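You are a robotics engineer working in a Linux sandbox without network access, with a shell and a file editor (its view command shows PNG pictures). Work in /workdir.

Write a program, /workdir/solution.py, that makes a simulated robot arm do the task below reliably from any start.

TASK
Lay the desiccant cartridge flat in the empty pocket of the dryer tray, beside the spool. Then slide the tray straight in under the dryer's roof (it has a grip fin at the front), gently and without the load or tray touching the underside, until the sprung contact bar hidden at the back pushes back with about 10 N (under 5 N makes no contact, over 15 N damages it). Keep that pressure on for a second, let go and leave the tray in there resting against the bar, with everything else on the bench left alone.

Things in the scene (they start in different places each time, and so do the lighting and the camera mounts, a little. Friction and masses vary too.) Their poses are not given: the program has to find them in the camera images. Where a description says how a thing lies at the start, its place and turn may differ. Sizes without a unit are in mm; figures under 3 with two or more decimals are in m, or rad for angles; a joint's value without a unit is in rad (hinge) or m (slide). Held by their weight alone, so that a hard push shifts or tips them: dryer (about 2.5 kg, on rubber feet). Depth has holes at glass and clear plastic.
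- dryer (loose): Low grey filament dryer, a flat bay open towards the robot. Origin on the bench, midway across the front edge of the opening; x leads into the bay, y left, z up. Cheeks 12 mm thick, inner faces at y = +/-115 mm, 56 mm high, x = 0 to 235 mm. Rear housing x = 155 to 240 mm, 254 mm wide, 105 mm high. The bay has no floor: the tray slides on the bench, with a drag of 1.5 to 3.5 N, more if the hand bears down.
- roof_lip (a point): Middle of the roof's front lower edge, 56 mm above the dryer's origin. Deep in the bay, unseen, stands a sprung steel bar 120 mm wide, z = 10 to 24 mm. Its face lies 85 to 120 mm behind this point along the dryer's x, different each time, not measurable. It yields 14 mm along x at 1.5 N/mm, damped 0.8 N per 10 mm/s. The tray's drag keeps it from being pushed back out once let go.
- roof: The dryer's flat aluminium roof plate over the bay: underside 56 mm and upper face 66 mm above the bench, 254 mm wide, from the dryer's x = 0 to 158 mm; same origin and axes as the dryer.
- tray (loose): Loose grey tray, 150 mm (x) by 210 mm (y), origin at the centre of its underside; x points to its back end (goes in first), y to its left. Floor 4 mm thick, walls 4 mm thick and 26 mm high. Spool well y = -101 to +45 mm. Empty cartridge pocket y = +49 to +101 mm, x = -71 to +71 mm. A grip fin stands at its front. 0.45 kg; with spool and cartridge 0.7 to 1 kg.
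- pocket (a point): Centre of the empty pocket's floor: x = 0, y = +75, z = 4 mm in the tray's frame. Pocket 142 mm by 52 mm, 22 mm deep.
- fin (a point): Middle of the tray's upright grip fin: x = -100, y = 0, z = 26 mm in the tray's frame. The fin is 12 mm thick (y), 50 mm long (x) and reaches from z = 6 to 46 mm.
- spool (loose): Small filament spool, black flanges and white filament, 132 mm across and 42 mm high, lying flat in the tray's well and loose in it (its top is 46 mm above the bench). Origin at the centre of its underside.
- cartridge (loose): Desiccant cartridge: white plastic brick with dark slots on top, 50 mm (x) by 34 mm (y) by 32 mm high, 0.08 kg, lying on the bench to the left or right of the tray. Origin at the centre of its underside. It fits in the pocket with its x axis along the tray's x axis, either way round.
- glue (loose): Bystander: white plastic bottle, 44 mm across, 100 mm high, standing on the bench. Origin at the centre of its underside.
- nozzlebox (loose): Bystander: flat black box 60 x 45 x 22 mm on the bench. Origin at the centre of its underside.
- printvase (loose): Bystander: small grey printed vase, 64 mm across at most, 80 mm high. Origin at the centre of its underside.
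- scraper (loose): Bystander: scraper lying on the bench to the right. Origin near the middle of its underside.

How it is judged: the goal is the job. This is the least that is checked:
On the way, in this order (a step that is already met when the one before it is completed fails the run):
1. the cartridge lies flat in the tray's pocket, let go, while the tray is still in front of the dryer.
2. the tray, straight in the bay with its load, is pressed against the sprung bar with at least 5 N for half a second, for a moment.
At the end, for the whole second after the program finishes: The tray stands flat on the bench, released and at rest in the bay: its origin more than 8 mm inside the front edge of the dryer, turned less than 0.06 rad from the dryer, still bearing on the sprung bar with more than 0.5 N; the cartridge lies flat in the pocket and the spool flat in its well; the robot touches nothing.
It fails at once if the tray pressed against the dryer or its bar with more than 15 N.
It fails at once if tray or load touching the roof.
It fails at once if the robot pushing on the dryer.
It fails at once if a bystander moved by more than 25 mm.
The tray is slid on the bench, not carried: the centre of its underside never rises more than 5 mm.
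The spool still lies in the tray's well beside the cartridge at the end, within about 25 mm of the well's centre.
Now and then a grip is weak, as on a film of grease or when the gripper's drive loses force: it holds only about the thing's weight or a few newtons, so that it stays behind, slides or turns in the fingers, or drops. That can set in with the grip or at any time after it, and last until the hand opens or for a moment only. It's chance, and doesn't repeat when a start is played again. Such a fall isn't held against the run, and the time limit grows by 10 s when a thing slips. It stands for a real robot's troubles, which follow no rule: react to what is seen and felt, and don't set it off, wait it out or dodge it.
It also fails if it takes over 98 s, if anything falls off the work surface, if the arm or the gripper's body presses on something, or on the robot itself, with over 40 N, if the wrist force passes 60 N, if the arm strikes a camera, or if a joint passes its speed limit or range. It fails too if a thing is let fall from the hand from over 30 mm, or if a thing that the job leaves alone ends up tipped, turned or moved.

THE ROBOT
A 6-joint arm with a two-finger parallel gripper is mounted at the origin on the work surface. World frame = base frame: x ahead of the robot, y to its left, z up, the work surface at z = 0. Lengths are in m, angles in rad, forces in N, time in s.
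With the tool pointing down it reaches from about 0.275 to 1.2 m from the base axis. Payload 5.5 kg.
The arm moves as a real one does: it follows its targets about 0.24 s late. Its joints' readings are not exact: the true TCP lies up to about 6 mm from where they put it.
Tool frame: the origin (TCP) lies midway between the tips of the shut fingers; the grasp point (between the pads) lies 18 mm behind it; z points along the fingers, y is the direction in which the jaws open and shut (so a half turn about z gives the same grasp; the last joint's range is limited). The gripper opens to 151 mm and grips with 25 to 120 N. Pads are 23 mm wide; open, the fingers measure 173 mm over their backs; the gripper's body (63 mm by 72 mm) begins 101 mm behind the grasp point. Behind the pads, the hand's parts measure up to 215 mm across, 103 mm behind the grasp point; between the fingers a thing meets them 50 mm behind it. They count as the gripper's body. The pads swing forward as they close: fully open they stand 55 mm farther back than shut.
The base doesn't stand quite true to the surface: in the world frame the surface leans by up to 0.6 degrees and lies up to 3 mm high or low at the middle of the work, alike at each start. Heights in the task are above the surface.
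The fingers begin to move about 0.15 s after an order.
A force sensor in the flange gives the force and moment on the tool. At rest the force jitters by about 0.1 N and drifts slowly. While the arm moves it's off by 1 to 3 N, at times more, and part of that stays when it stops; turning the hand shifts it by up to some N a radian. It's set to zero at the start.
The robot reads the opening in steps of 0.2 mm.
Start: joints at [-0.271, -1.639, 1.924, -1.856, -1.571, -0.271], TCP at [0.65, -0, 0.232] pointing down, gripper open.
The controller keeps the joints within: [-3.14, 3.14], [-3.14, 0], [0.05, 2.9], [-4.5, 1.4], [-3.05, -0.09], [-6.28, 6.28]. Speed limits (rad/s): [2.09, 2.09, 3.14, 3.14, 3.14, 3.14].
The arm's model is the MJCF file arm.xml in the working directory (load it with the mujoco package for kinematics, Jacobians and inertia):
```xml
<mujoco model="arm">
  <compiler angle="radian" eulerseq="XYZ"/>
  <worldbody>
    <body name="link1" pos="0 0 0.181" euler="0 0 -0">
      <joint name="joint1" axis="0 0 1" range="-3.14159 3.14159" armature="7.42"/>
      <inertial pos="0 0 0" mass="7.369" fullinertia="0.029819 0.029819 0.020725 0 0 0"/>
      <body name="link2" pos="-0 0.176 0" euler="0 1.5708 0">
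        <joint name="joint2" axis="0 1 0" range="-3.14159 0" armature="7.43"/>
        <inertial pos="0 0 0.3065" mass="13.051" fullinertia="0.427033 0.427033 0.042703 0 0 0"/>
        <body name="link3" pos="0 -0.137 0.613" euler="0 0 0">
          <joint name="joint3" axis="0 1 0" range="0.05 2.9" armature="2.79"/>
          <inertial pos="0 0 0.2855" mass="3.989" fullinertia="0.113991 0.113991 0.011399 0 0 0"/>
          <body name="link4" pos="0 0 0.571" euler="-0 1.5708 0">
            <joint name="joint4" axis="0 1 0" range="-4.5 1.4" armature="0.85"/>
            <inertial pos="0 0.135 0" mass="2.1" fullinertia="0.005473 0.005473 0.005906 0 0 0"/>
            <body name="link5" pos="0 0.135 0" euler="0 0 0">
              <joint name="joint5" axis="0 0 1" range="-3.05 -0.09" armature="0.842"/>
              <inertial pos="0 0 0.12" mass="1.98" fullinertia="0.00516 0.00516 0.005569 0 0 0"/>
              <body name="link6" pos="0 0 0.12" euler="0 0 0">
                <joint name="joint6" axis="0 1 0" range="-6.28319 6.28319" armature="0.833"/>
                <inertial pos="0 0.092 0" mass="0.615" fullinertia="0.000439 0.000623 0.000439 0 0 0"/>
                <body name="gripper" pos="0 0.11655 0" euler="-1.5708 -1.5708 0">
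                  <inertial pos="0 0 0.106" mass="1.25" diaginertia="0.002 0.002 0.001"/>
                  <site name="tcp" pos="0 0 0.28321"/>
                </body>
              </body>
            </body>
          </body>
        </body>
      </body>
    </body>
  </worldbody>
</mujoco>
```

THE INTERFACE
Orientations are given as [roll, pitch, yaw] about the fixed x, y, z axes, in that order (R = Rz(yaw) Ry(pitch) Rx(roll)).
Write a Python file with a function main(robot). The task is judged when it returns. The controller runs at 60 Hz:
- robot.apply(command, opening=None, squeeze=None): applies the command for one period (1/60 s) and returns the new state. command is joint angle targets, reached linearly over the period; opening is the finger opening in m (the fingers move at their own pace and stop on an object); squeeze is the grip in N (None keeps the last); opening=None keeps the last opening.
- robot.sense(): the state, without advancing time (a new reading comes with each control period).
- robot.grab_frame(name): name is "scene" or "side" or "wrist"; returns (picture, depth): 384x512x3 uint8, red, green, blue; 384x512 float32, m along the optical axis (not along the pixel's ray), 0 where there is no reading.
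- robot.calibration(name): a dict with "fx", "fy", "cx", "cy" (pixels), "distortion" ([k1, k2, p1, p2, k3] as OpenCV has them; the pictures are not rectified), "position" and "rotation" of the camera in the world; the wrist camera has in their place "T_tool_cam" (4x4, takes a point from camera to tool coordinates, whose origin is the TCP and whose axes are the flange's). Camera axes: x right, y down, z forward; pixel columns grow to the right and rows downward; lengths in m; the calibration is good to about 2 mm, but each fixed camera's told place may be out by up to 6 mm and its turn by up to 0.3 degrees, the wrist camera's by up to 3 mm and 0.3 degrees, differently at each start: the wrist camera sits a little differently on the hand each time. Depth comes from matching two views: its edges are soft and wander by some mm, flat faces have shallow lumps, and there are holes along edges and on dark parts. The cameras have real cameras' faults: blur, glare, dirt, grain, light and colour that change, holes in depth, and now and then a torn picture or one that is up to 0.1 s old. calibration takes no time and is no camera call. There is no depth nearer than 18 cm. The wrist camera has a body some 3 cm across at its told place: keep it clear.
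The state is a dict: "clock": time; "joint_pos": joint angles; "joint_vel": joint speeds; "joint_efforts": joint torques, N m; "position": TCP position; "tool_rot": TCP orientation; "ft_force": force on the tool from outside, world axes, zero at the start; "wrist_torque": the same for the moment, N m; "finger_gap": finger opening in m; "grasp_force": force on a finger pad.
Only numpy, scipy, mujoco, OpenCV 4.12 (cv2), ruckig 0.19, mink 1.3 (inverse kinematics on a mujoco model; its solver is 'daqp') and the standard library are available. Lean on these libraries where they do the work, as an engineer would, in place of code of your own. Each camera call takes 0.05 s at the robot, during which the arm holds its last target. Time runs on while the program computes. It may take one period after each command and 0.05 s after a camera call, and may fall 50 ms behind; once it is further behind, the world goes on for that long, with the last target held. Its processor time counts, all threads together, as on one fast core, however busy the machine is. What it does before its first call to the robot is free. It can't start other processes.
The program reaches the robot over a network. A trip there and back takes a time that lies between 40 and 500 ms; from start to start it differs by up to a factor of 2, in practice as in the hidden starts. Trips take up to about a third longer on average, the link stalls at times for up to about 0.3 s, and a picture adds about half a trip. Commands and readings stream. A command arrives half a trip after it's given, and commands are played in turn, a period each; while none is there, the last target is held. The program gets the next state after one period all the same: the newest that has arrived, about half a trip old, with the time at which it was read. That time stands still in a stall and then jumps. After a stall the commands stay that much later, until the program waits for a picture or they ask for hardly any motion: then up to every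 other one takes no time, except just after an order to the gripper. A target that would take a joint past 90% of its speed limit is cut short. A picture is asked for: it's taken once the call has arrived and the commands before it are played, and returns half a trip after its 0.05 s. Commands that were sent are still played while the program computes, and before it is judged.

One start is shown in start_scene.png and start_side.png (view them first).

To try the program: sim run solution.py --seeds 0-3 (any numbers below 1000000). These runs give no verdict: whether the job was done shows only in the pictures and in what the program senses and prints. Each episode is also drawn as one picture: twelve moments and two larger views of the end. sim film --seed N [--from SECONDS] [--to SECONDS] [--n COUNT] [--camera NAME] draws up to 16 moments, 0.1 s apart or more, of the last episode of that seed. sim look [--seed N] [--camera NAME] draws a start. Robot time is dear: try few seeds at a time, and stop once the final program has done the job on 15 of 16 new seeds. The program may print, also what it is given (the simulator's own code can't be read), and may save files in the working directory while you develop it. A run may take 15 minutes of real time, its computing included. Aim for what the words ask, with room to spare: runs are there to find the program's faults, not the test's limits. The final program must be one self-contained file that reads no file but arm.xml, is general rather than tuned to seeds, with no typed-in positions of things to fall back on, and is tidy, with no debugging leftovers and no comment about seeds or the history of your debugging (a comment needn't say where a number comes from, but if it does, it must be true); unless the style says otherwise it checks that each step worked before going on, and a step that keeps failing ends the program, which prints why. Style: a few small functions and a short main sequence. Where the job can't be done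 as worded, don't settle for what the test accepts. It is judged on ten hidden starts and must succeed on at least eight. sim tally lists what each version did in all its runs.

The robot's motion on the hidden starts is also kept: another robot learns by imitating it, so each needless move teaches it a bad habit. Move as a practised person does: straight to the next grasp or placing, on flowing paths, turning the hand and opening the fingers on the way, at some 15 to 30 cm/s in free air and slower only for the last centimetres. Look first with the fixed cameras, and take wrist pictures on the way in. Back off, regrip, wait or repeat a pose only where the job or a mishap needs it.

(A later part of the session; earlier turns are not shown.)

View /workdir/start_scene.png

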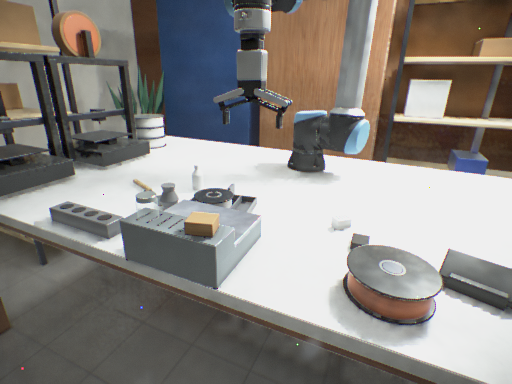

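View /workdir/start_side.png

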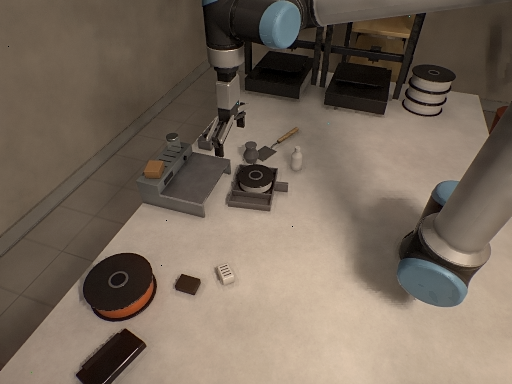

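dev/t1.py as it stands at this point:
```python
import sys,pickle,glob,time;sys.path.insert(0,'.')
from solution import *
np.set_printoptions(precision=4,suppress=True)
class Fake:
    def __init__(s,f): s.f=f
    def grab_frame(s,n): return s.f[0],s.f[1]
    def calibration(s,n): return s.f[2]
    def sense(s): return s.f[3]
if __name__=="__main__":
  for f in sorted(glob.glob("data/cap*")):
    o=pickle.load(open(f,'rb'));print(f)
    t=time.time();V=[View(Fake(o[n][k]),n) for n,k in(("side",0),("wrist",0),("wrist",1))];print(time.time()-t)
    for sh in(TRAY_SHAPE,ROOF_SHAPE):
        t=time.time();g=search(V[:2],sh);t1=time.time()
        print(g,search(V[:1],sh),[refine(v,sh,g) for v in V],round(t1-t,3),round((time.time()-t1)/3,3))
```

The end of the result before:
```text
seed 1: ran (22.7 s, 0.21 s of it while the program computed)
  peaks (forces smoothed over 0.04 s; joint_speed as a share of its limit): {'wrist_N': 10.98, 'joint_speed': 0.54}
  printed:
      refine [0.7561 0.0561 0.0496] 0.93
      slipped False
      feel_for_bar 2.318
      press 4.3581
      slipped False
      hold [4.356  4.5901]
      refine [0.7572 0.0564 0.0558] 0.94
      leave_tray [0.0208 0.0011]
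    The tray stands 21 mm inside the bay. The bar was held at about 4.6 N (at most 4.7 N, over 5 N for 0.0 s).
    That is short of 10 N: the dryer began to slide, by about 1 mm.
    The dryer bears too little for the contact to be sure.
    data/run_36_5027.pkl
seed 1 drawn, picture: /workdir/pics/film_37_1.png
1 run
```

```bash
cd /workdir; cat > dev/mz.py <<'E'
from t1 import *
for fn in sys.argv[1:]:
    S,F=pickle.load(open(fn,'rb'))
    v0=View(Fake(F[1][1]),'wrist');d=refine(v0,ROOF_SHAPE,search([v0],ROOF_SHAPE))[0];a=np.array([np.cos(d[2]),np.sin(d[2]),0]);b=np.cross([0,0,1],a)
    g=lambda k:np.array([s[2][k] for s in S]);x=(g('position')[:,:2]-d[:2])@a[:2]+.102;M=g('wrist_torque');My=M@b;Mx=M@a;gap=g('finger_gap')
    k=np.where((x>0.004)&(gap<.013)&(My>1.5))[0][0];print(fn,'rows: x, My/.4, Fy(from Mx), Mz')
    i=k+np.array([-15,0,5,10,15,20,30,45,60,80,100,120]);i=i[i<len(x)]
    np.set_printoptions(precision=2,linewidth=200);print(np.array([x[i]*1e3,My[i]/.4,Mx[i]/.4,M[i,2]]))
E
python dev/mz.py data/run_36_* data/run_17_* data/run_18_* data/run_30_* data/run_34_* data/run_35_*
```

```text
data/run_36_5027.pkl rows: x, My/.4, Fy(from Mx), Mz
[[16.31 18.47 19.15 19.83 20.51 21.18 22.15 22.71 23.08 23.54 23.56 23.56]
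 [ 1.88  3.88  4.97  6.11  7.27  7.4   7.49  7.13  6.76  6.5   6.51  6.54]
 [-0.2   0.1   0.3   0.47  0.64  0.68 -0.03 -0.51 -0.69 -0.72 -0.74 -0.72]
 [ 0.02 -0.02 -0.02 -0.05 -0.07 -0.09 -0.09 -0.07 -0.07 -0.07 -0.07 -0.07]]
data/run_17_15386.pkl rows: x, My/.4, Fy(from Mx), Mz
[[15.64 18.32 19.15 19.98 20.72 21.51 22.25 22.73 23.08 23.55 23.97 24.04]
 [ 2.06  3.95  5.31  6.69  7.56  7.17  7.37  7.23  6.9   6.63  6.52  6.55]
 [-0.15  0.13  0.33  0.53  0.68  0.52  0.21 -0.39 -0.64 -0.7  -0.7  -0.7 ]
 [ 0.02 -0.01 -0.03 -0.07 -0.09 -0.12 -0.13 -0.11 -0.1  -0.1  -0.09 -0.1 ]]
data/run_18_15387.pkl rows: x, My/.4, Fy(from Mx), Mz
[[ 8.17 10.84 11.67 12.58 13.28 13.84 14.43 14.82 15.08 15.56 16.09 16.66]
 [ 1.63  3.89  5.26  6.71  7.65  8.36  8.91  8.98  8.95  7.25  6.69  6.23]
 [-0.15  0.19  0.48  0.67  0.8   0.89  0.99  1.05  1.07  0.79  0.51  0.26]
 [-0.01 -0.04 -0.07 -0.09 -0.1  -0.11 -0.12 -0.13 -0.14 -0.14 -0.15 -0.15]]
data/run_30_30396.pkl rows: x, My/.4, Fy(from Mx), Mz
[[16.96 19.74 20.56 21.38 22.19 22.77 23.51 23.97 24.29 24.73 25.22 25.74]
 [ 2.17  4.14  5.58  7.15  8.61  9.46 10.2   9.55  8.92  8.38  8.18  8.11]
 [-0.13  0.13  0.35  0.59  0.78  0.83  0.76  0.02 -0.36 -0.5  -0.46 -0.42]
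 [ 0.   -0.01 -0.02 -0.03 -0.02 -0.03 -0.05 -0.02 -0.01 -0.02 -0.02  0.  ]]
data/run_34_32183.pkl rows: x, My/.4, Fy(from Mx), Mz
[[23.3  25.95 26.7  27.61 28.37 28.91 29.44 29.85 30.23 30.67 31.2  31.99]
 [ 1.75  4.15  5.43  7.03  8.15  8.83  9.35  9.54  7.16  6.86  6.78  6.74]
 [-0.08 -0.48 -0.68 -0.84 -0.9  -0.97 -1.06 -1.21 -0.47 -0.29 -0.21 -0.13]
 [-0.02  0.01  0.03  0.03  0.03  0.04  0.04  0.03  0.    0.01  0.01 -0.  ]]
data/run_35_32180.pkl rows: x, My/.4, Fy(from Mx), Mz
[[26.72 29.37 30.2  31.03 31.85 32.47 33.27 33.77 34.06 34.47 34.84 35.39]
 [ 1.41  3.83  5.29  6.77  8.14  8.95  9.3   8.62  8.19  7.73  7.48  7.39]
 [-0.07 -0.44 -0.63 -0.78 -0.87 -0.94 -0.88 -0.7  -0.65 -0.6  -0.57 -0.61]
 [ 0.01  0.03  0.03  0.04  0.03  0.02  0.03  0.04  0.05  0.05  0.06  0.08]]
```

```bash
cd /workdir; sim run solution.py --seeds 200-207
```

```text
seed 200: ran (27.79 s, 0.11 s of it while the program computed)
  peaks (forces smoothed over 0.04 s; joint_speed as a share of its limit): {'wrist_N': 14.41, 'joint_speed': 0.53}
  printed:
    The tray stands 32 mm inside the bay. The bar was held at about 8.9 N (at most 9.3 N, over 5 N for 4.3 s).
    That is short of 10 N: the dryer began to slide, by about 2 mm.
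seed 201: ran (26.77 s, 0.12 s of it while the program computed)
  peaks (forces smoothed over 0.04 s; joint_speed as a share of its limit): {'wrist_N': 11.92, 'joint_speed': 0.57}
  printed:
    The tray stands 36 mm inside the bay. The bar was held at about 5.9 N (at most 6.1 N, over 5 N for 2.7 s).
    That is short of 10 N: the dryer began to slide, by about 2 mm.
seed 202: ran (26.57 s, 0.11 s of it while the program computed)
  peaks (forces smoothed over 0.04 s; joint_speed as a share of its limit): {'wrist_N': 14.2, 'joint_speed': 0.53}
  printed:
    The tray stands 30 mm inside the bay. The bar was held at about 9.4 N (at most 9.7 N, over 5 N for 4.8 s).
seed 203: ran (29.69 s, 0.1 s of it while the program computed)
  peaks (forces smoothed over 0.04 s; joint_speed as a share of its limit): {'wrist_N': 14.45, 'joint_speed': 0.55}
  printed:
    The fin has slipped; gripping it afresh.
    The tray stands 24 mm inside the bay. The bar was held at about 5.4 N (at most 6.9 N, over 5 N for 2.6 s).
    That is short of 10 N: the dryer began to slide, by about 4 mm.
    The dryer bears too little for the contact to be sure.
seed 204: ran (27.77 s, 0.1 s of it while the program computed)
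  peaks (forces smoothed over 0.04 s; joint_speed as a share of its limit): {'wrist_N': 13.79, 'joint_speed': 0.57}
  printed:
    The fin has slipped; gripping it afresh.
    The tray stands 13 mm inside the bay. The bar was held at about 9.6 N (at most 10.0 N, over 5 N for 3.4 s).
seed 205: ran (24.83 s, 0.11 s of it while the program computed)
  peaks (forces smoothed over 0.04 s; joint_speed as a share of its limit): {'wrist_N': 11.82, 'joint_speed': 0.55}
  printed:
    The tray stands 27 mm inside the bay. The bar was held at about 5.4 N (at most 6.3 N, over 5 N for 2.3 s).
    That is short of 10 N: the dryer began to slide, by about 2 mm.
    The dryer bears too little for the contact to be sure.
seed 206: ran (28.36 s, 0.1 s of it while the program computed)
  peaks (forces smoothed over 0.04 s; joint_speed as a share of its limit): {'wrist_N': 16.47, 'joint_speed': 0.55}
  printed:
    The tray stands 44 mm inside the bay. The bar was held at about 6.6 N (at most 7.3 N, over 5 N for 3.2 s).
    That is short of 10 N: the dryer began to slide, by about 2 mm.
seed 207: ran (37.25 s, 0.11 s of it while the program computed)
  peaks (forces smoothed over 0.04 s; joint_speed as a share of its limit): {'wrist_N': 13.95, 'joint_speed': 0.56}
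  printed:
    The cartridge has slipped out of the fingers.
    The cartridge has slipped out of the fingers.
    The tray stands 41 mm inside the bay. The bar was held at about 9.3 N (at most 9.5 N, over 5 N for 4.1 s).
seed 200 drawn, picture: /workdir/pics/film_45_200.png
seed 201 drawn, picture: /workdir/pics/film_45_201.png
seed 202 drawn, picture: /workdir/pics/film_45_202.png
seed 203 drawn, picture: /workdir/pics/film_45_203.png
seed 204 drawn, picture: /workdir/pics/film_45_204.png
seed 205 drawn, picture: /workdir/pics/film_45_205.png
seed 206 drawn, picture: /workdir/pics/film_45_206.png
seed 207 drawn, picture: /workdir/pics/film_45_207.png
8 run
```

```bash
cd /workdir; md5sum solution.py; sim tally solution.py | tail -20; python - <<'E'
import cv2,numpy as np
o=[]
for s in range(200,208):
    im=cv2.imread(f'pics/film_45_{s}.png')[675:];im=cv2.resize(im,None,fx=.8,fy=.8,interpolation=cv2.INTER_AREA);cv2.putText(im,str(s),(10,50),0,1,(0,0,255),2);o.append(im)
cv2.imwrite('pics/ends.png',np.vstack([np.hstack(o[i:i+2]) for i in range(0,8,2)]))
E
```

View /workdir/pics/ends.png

View /workdir/pics/film_45_207.png

```text
3ea831856e2b4b615a237bd904fa9e33  solution.py
version 1, dev/cap.py: 6 runs, on seeds 0-5; peak wrist force 0 N, highest fall 0 mm, largest shift of a thing to be left alone 0 mm
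version 2, dev/run.py: 11 runs, on seeds 0-5; peak wrist force 35 N, highest fall 0 mm, largest shift of a thing to be left alone 0 mm
version 3, dev/exp.py: 2 runs, on seeds 3,5; peak wrist force 20 N, highest fall 0 mm, largest shift of a thing to be left alone 0 mm
version 4, dev/drop.py: 5 runs, on seeds 6-9; peak wrist force 18 N, highest fall 55 mm, largest shift of a thing to be left alone 0 mm
version 5, dev/roll.py: 2 runs, on seeds 7-8; peak wrist force 15 N, highest fall 5 mm, largest shift of a thing to be left alone 0 mm
version 6, dev/finslip.py: 4 runs, on seeds 3,6-7; peak wrist force 23 N, highest fall 2 mm, largest shift of a thing to be left alone 0 mm
version 7, dev/run.py: 6 runs, on seeds 100-105; peak wrist force 15 N, highest fall 0 mm, largest shift of a thing to be left alone 0 mm
version 8, dev/drop2.py: 1 runs, on seeds 1; peak wrist force 11 N, highest fall 48 mm, largest shift of a thing to be left alone 0 mm
version 9, solution.py as it stands: 8 runs, on seeds 200-207; peak wrist force 16 N, highest fall 0 mm, largest shift of a thing to be left alone 0 mm
```

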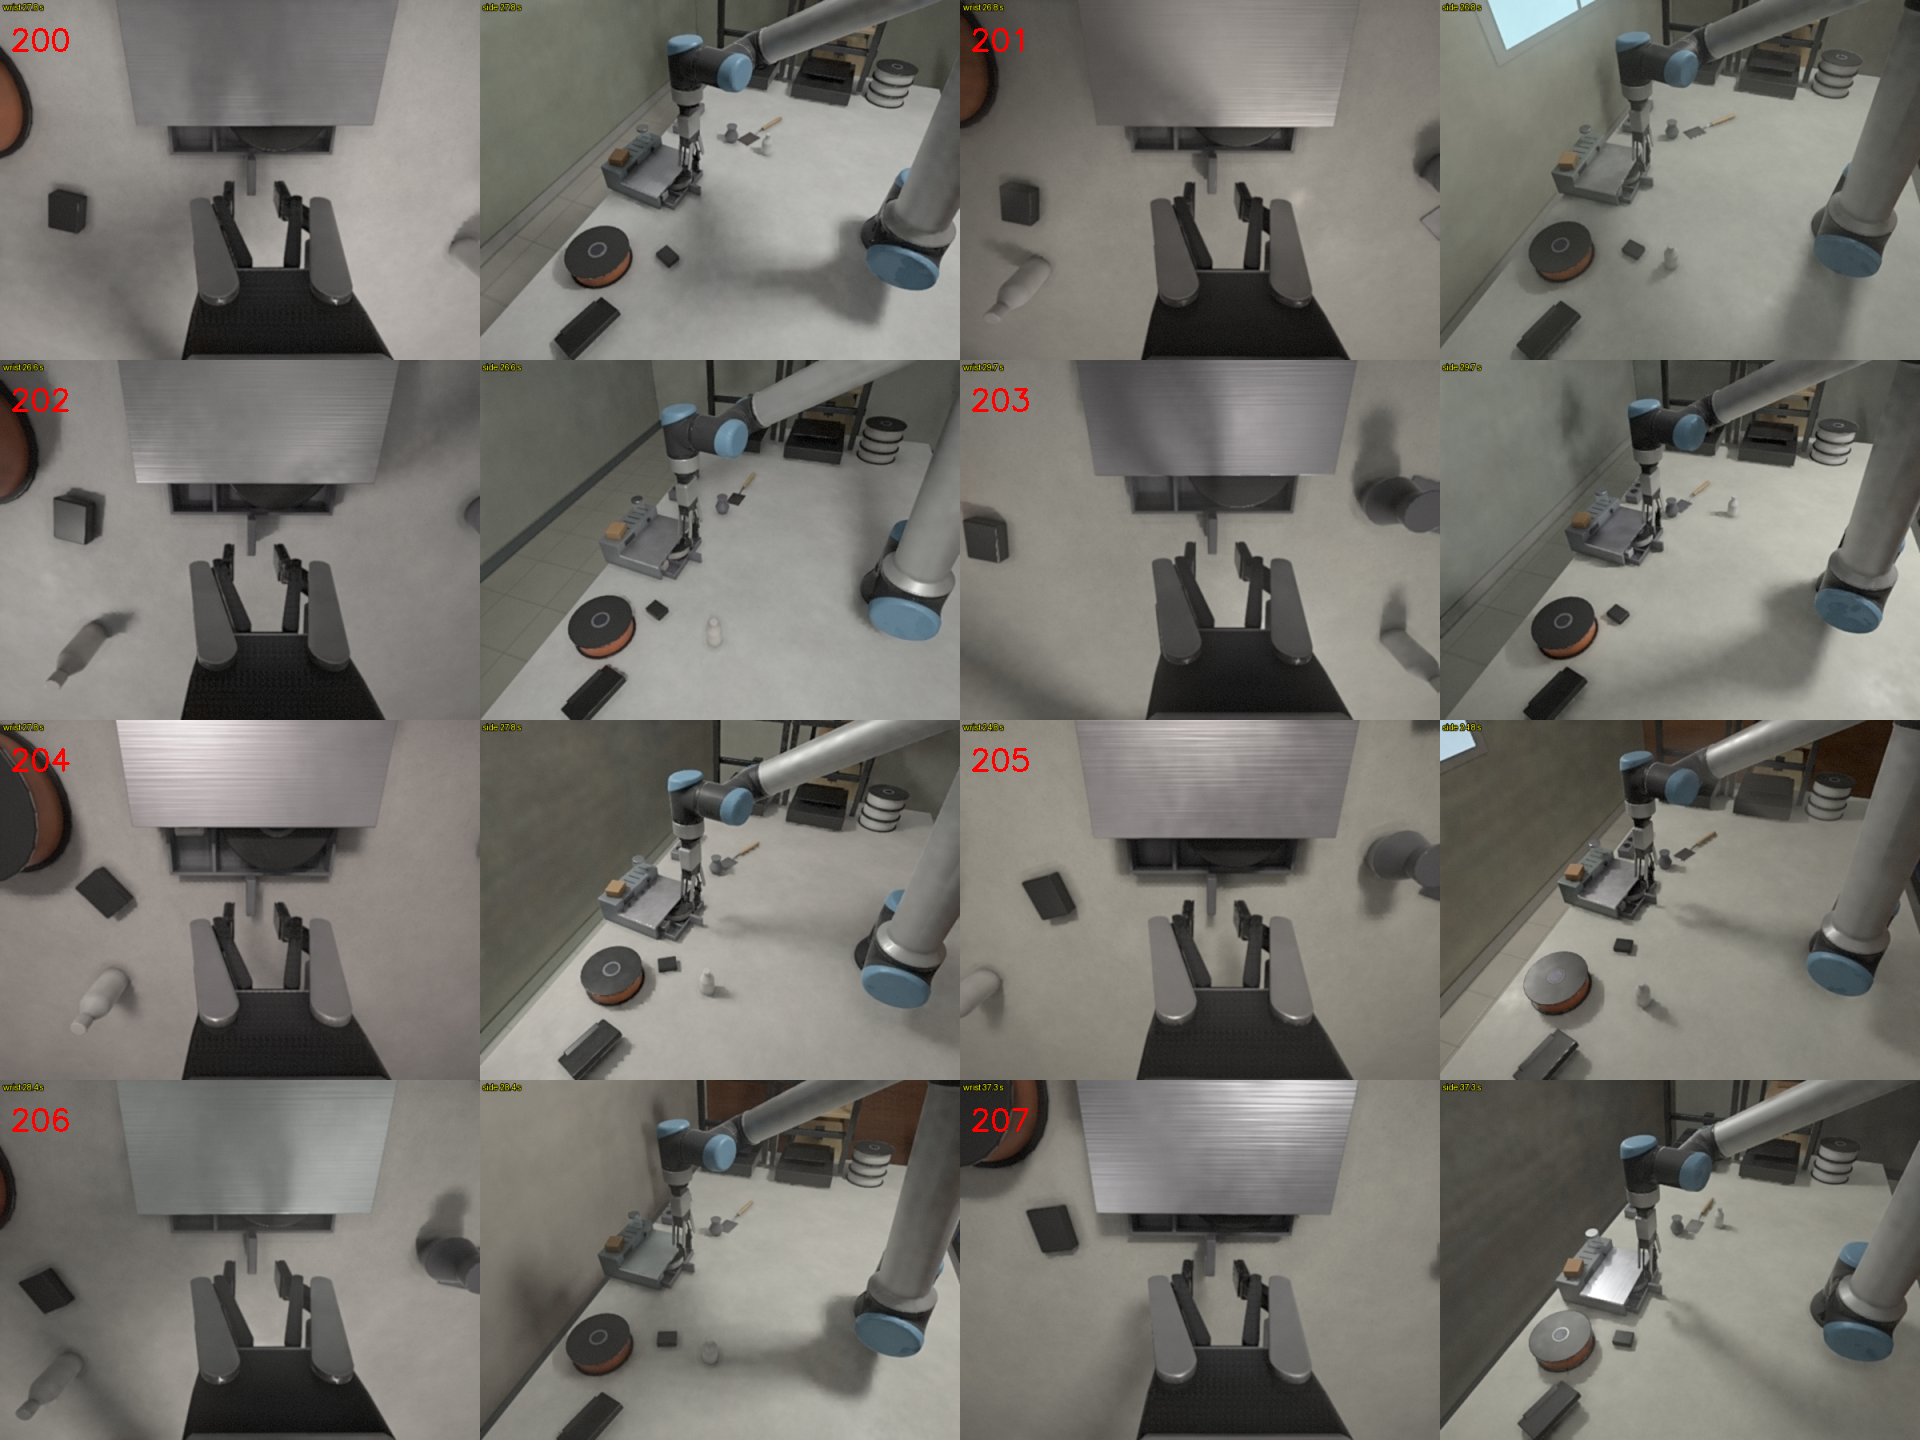

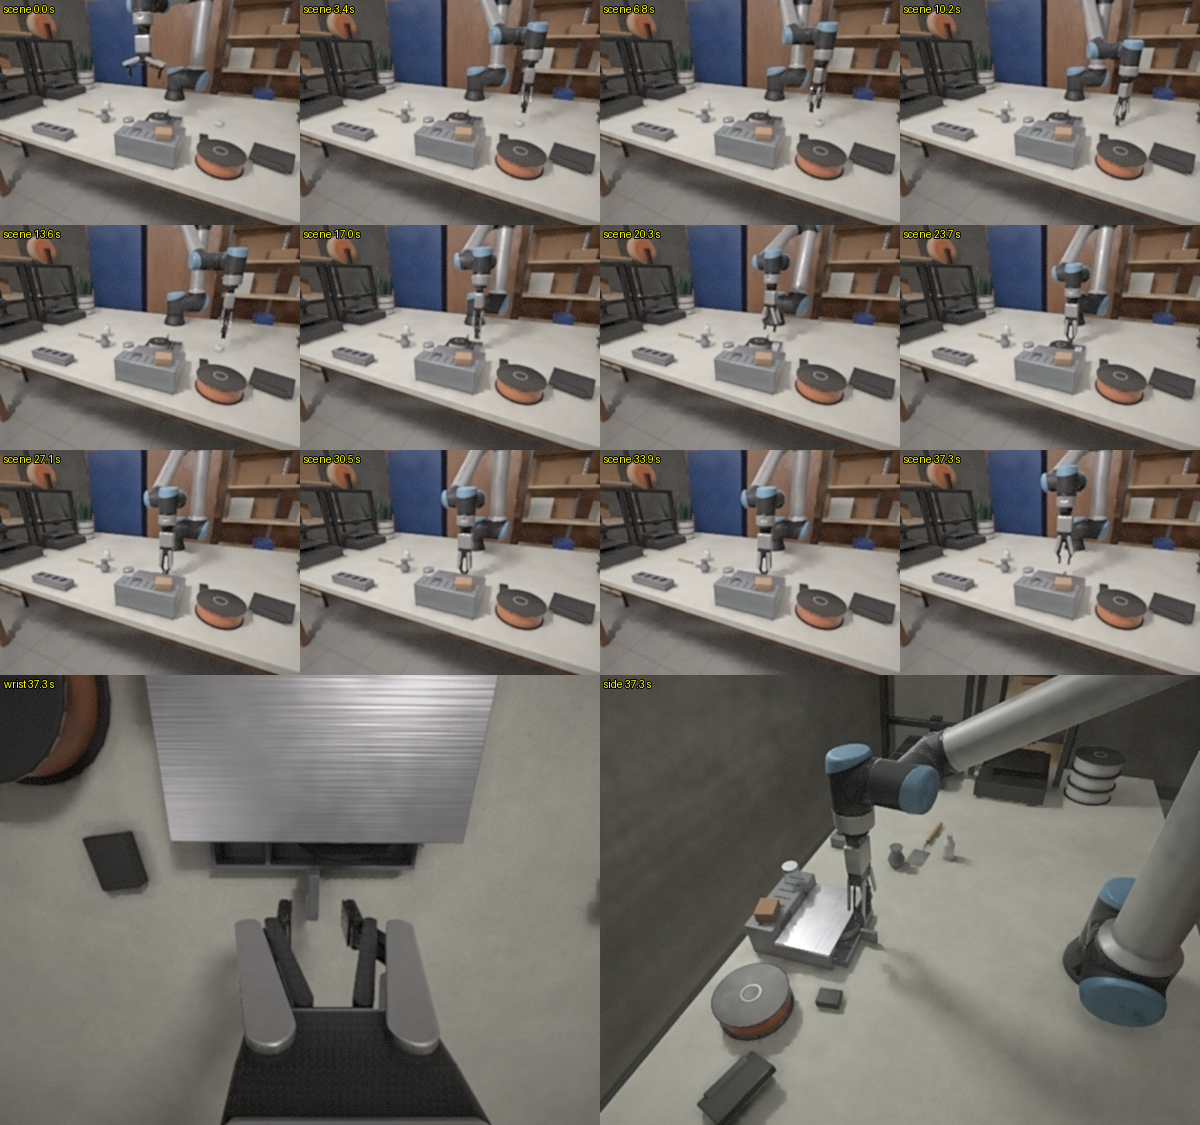

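```bash
cd /workdir; sim run solution.py --seeds 208-215 | tee dev/final2.txt; sim tally | tail -1; python - <<'E'
import cv2,numpy as np,re
o=[]
for s,f in re.findall(r'seed (\d+) drawn, picture: (\S+)',open('dev/final2.txt').read()):
    im=cv2.imread(f)[675:];im=cv2.resize(im,None,fx=.8,fy=.8,interpolation=cv2.INTER_AREA);cv2.putText(im,s,(10,50),0,1,(0,0,255),2);o.append(im)
cv2.imwrite('pics/ends.png',np.vstack([np.hstack(o[i:i+2]) for i in range(0,8,2)]))
E
```

View /workdir/pics/ends.png

```text
seed 208: ran (27.32 s, 0.1 s of it while the program computed)
  peaks (forces smoothed over 0.04 s; joint_speed as a share of its limit): {'wrist_N': 13.67, 'joint_speed': 0.53}
  printed:
    The tray stands 37 mm inside the bay. The bar was held at about 10.1 N (at most 10.4 N, over 5 N for 3.5 s).
seed 209: ran (26.79 s, 0.11 s of it while the program computed)
  peaks (forces smoothed over 0.04 s; joint_speed as a share of its limit): {'wrist_N': 14.55, 'joint_speed': 0.54}
  printed:
    The tray stands 17 mm inside the bay. The bar was held at about 8.5 N (at most 8.8 N, over 5 N for 4.1 s).
    That is short of 10 N: the dryer began to slide, by about 0 mm.
seed 210: ran (22.52 s, 0.12 s of it while the program computed)
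  peaks (forces smoothed over 0.04 s; joint_speed as a share of its limit): {'wrist_N': 11.99, 'joint_speed': 0.57}
  printed:
    The tray stands 13 mm inside the bay. The bar was held at about 5.6 N (at most 6.4 N, over 5 N for 3.1 s).
    That is short of 10 N: the dryer began to slide, by about 1 mm.
seed 211: ran (27.27 s, 0.11 s of it while the program computed)
  peaks (forces smoothed over 0.04 s; joint_speed as a share of its limit): {'wrist_N': 15.22, 'joint_speed': 0.51}
  printed:
    The tray stands 24 mm inside the bay. The bar was held at about 10.3 N (at most 10.6 N, over 5 N for 3.6 s).
seed 212: ran (22.31 s, 0.11 s of it while the program computed)
  peaks (forces smoothed over 0.04 s; joint_speed as a share of its limit): {'wrist_N': 13.16, 'joint_speed': 0.54}
  printed:
    The tray stands 18 mm inside the bay. The bar was held at about 6.4 N (at most 6.6 N, over 5 N for 1.8 s).
    That is short of 10 N: the dryer began to slide, by about 2 mm.
seed 213: ran (25.82 s, 0.11 s of it while the program computed)
  peaks (forces smoothed over 0.04 s; joint_speed as a share of its limit): {'wrist_N': 13.37, 'joint_speed': 0.55}
  printed:
    The tray stands 26 mm inside the bay. The bar was held at about 7.2 N (at most 8.6 N, over 5 N for 4.0 s).
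    That is short of 10 N: the dryer began to slide, by about 2 mm.
seed 214: ran (26.21 s, 0.13 s of it while the program computed)
  peaks (forces smoothed over 0.04 s; joint_speed as a share of its limit): {'wrist_N': 14.62, 'joint_speed': 0.56}
  printed:
    The tray stands 28 mm inside the bay. The bar was held at about 10.3 N (at most 10.7 N, over 5 N for 3.2 s).
seed 215: ran (26.96 s, 0.11 s of it while the program computed)
  peaks (forces smoothed over 0.04 s; joint_speed as a share of its limit): {'wrist_N': 15.66, 'joint_speed': 0.56}
  printed:
    The tray stands 35 mm inside the bay. The bar was held at about 7.9 N (at most 8.9 N, over 5 N for 4.0 s).
    That is short of 10 N: the dryer began to slide, by about 1 mm.
seed 208 drawn, picture: /workdir/pics/film_53_208.png
seed 209 drawn, picture: /workdir/pics/film_53_209.png
seed 210 drawn, picture: /workdir/pics/film_53_210.png
seed 211 drawn, picture: /workdir/pics/film_53_211.png
seed 212 drawn, picture: /workdir/pics/film_53_212.png
seed 213 drawn, picture: /workdir/pics/film_53_213.png
seed 214 drawn, picture: /workdir/pics/film_53_214.png
seed 215 drawn, picture: /workdir/pics/film_53_215.png
8 run
version 9, solution.py as it stands: 16 runs, on seeds 200-215; peak wrist force 16 N, highest fall 1 mm, largest shift of a thing to be left alone 0 mm
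```

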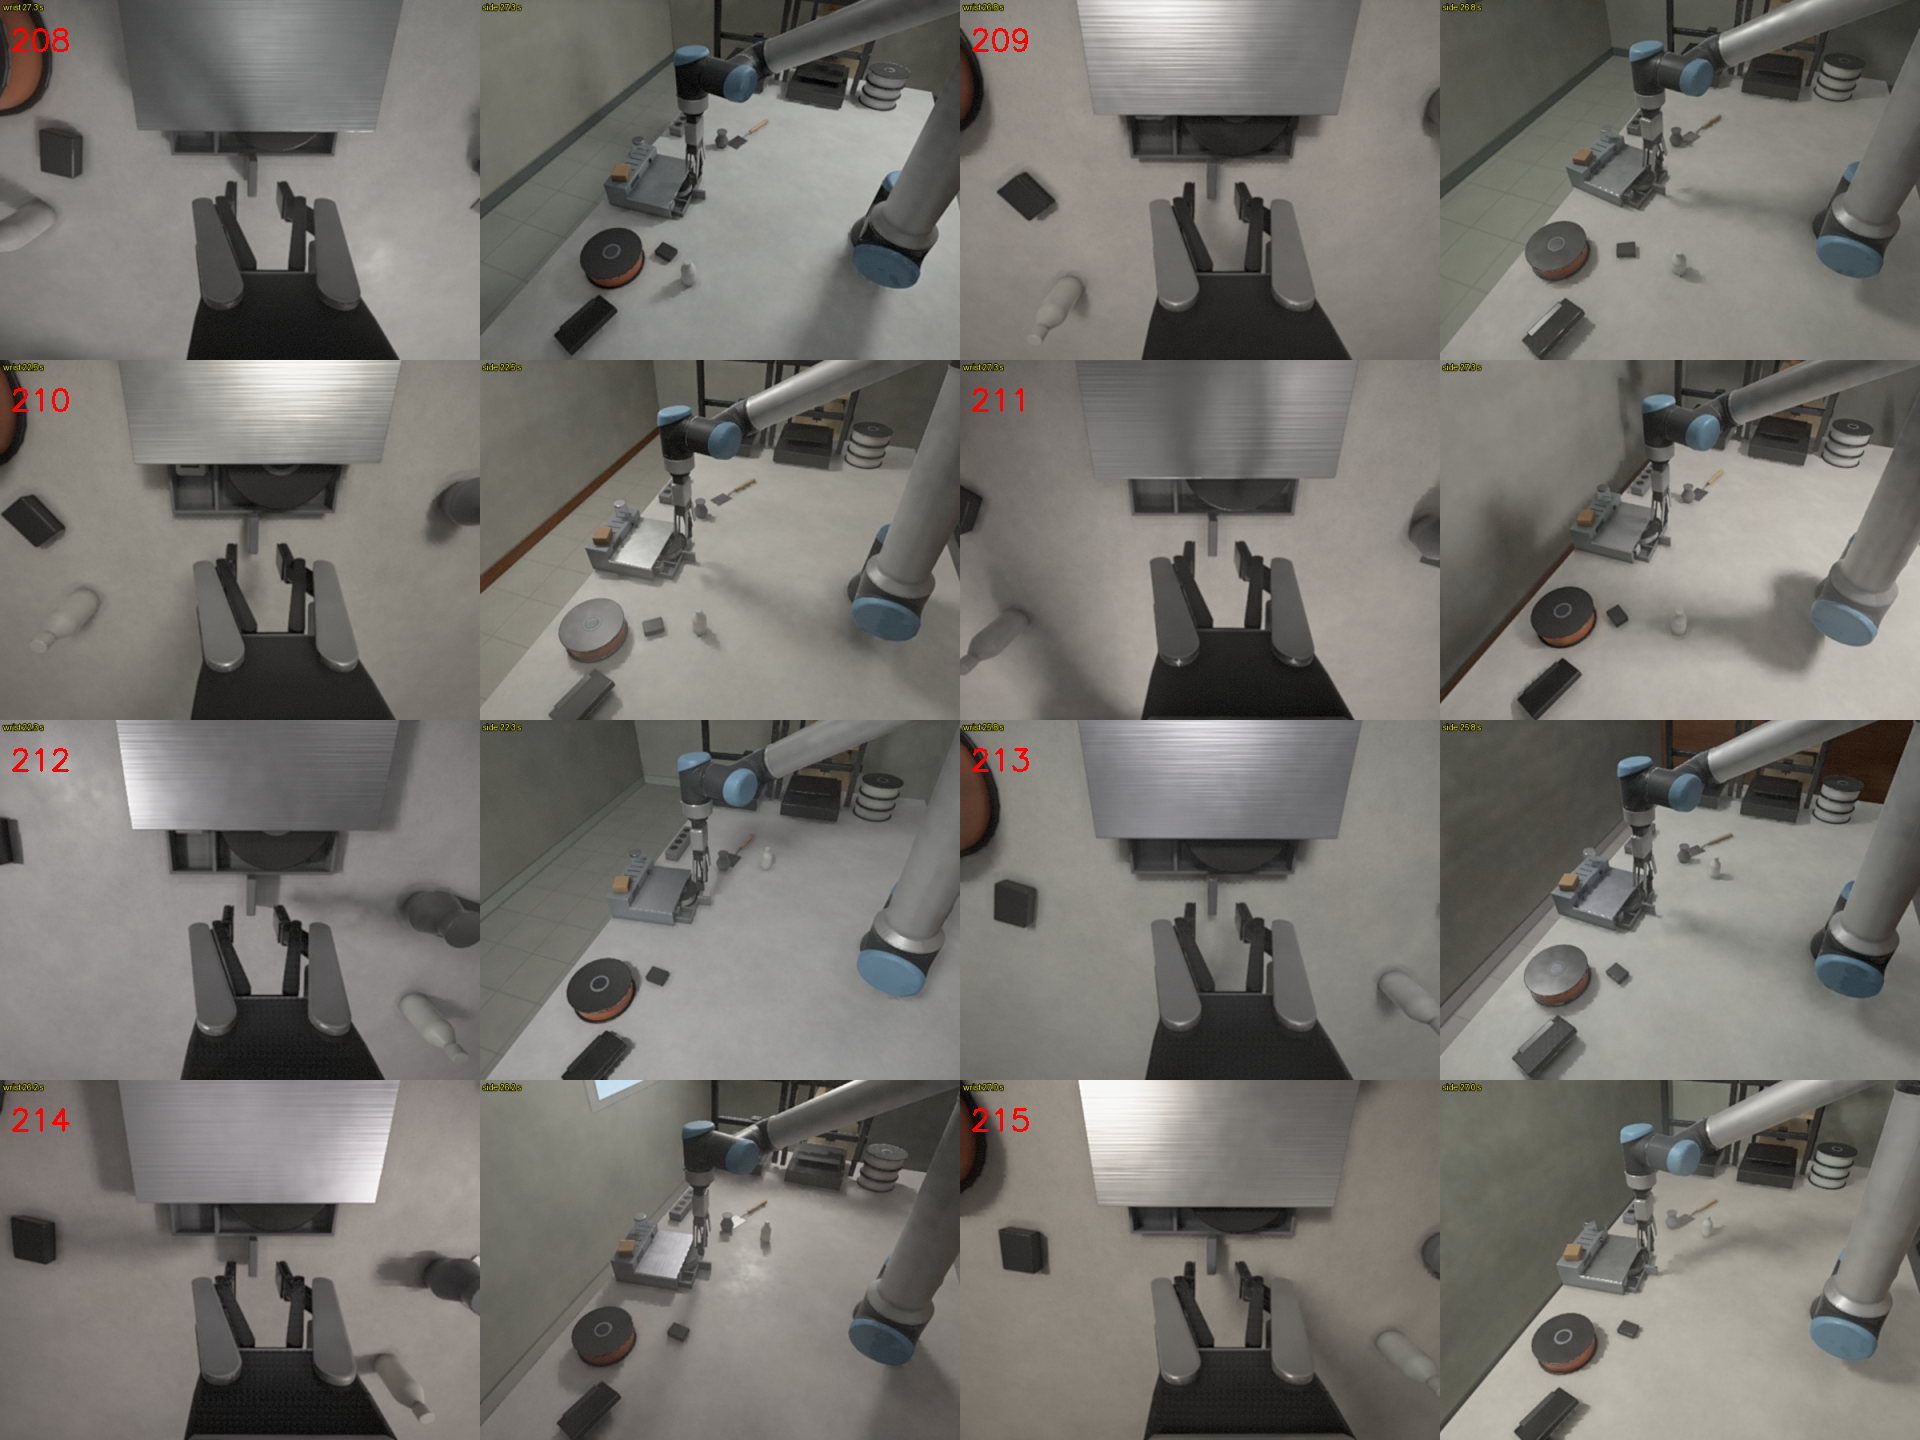

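```bash
cd /workdir; md5sum solution.py; grep -n -i -E 'seed|debug|pickle|open\(|todo' solution.py; grep -n -E '^(import|from) |from_xml' solution.py
```

```text
3ea831856e2b4b615a237bd904fa9e33  solution.py
6:from collections import deque
8:import cv2
9:import mink
10:import mujoco
11:import numpy as np
12:import ruckig
13:from scipy import ndimage, optimize
14:from scipy.spatial.transform import Rotation
355:        self.ik = mink.Configuration(mujoco.MjModel.from_xml_path("arm.xml"))
```

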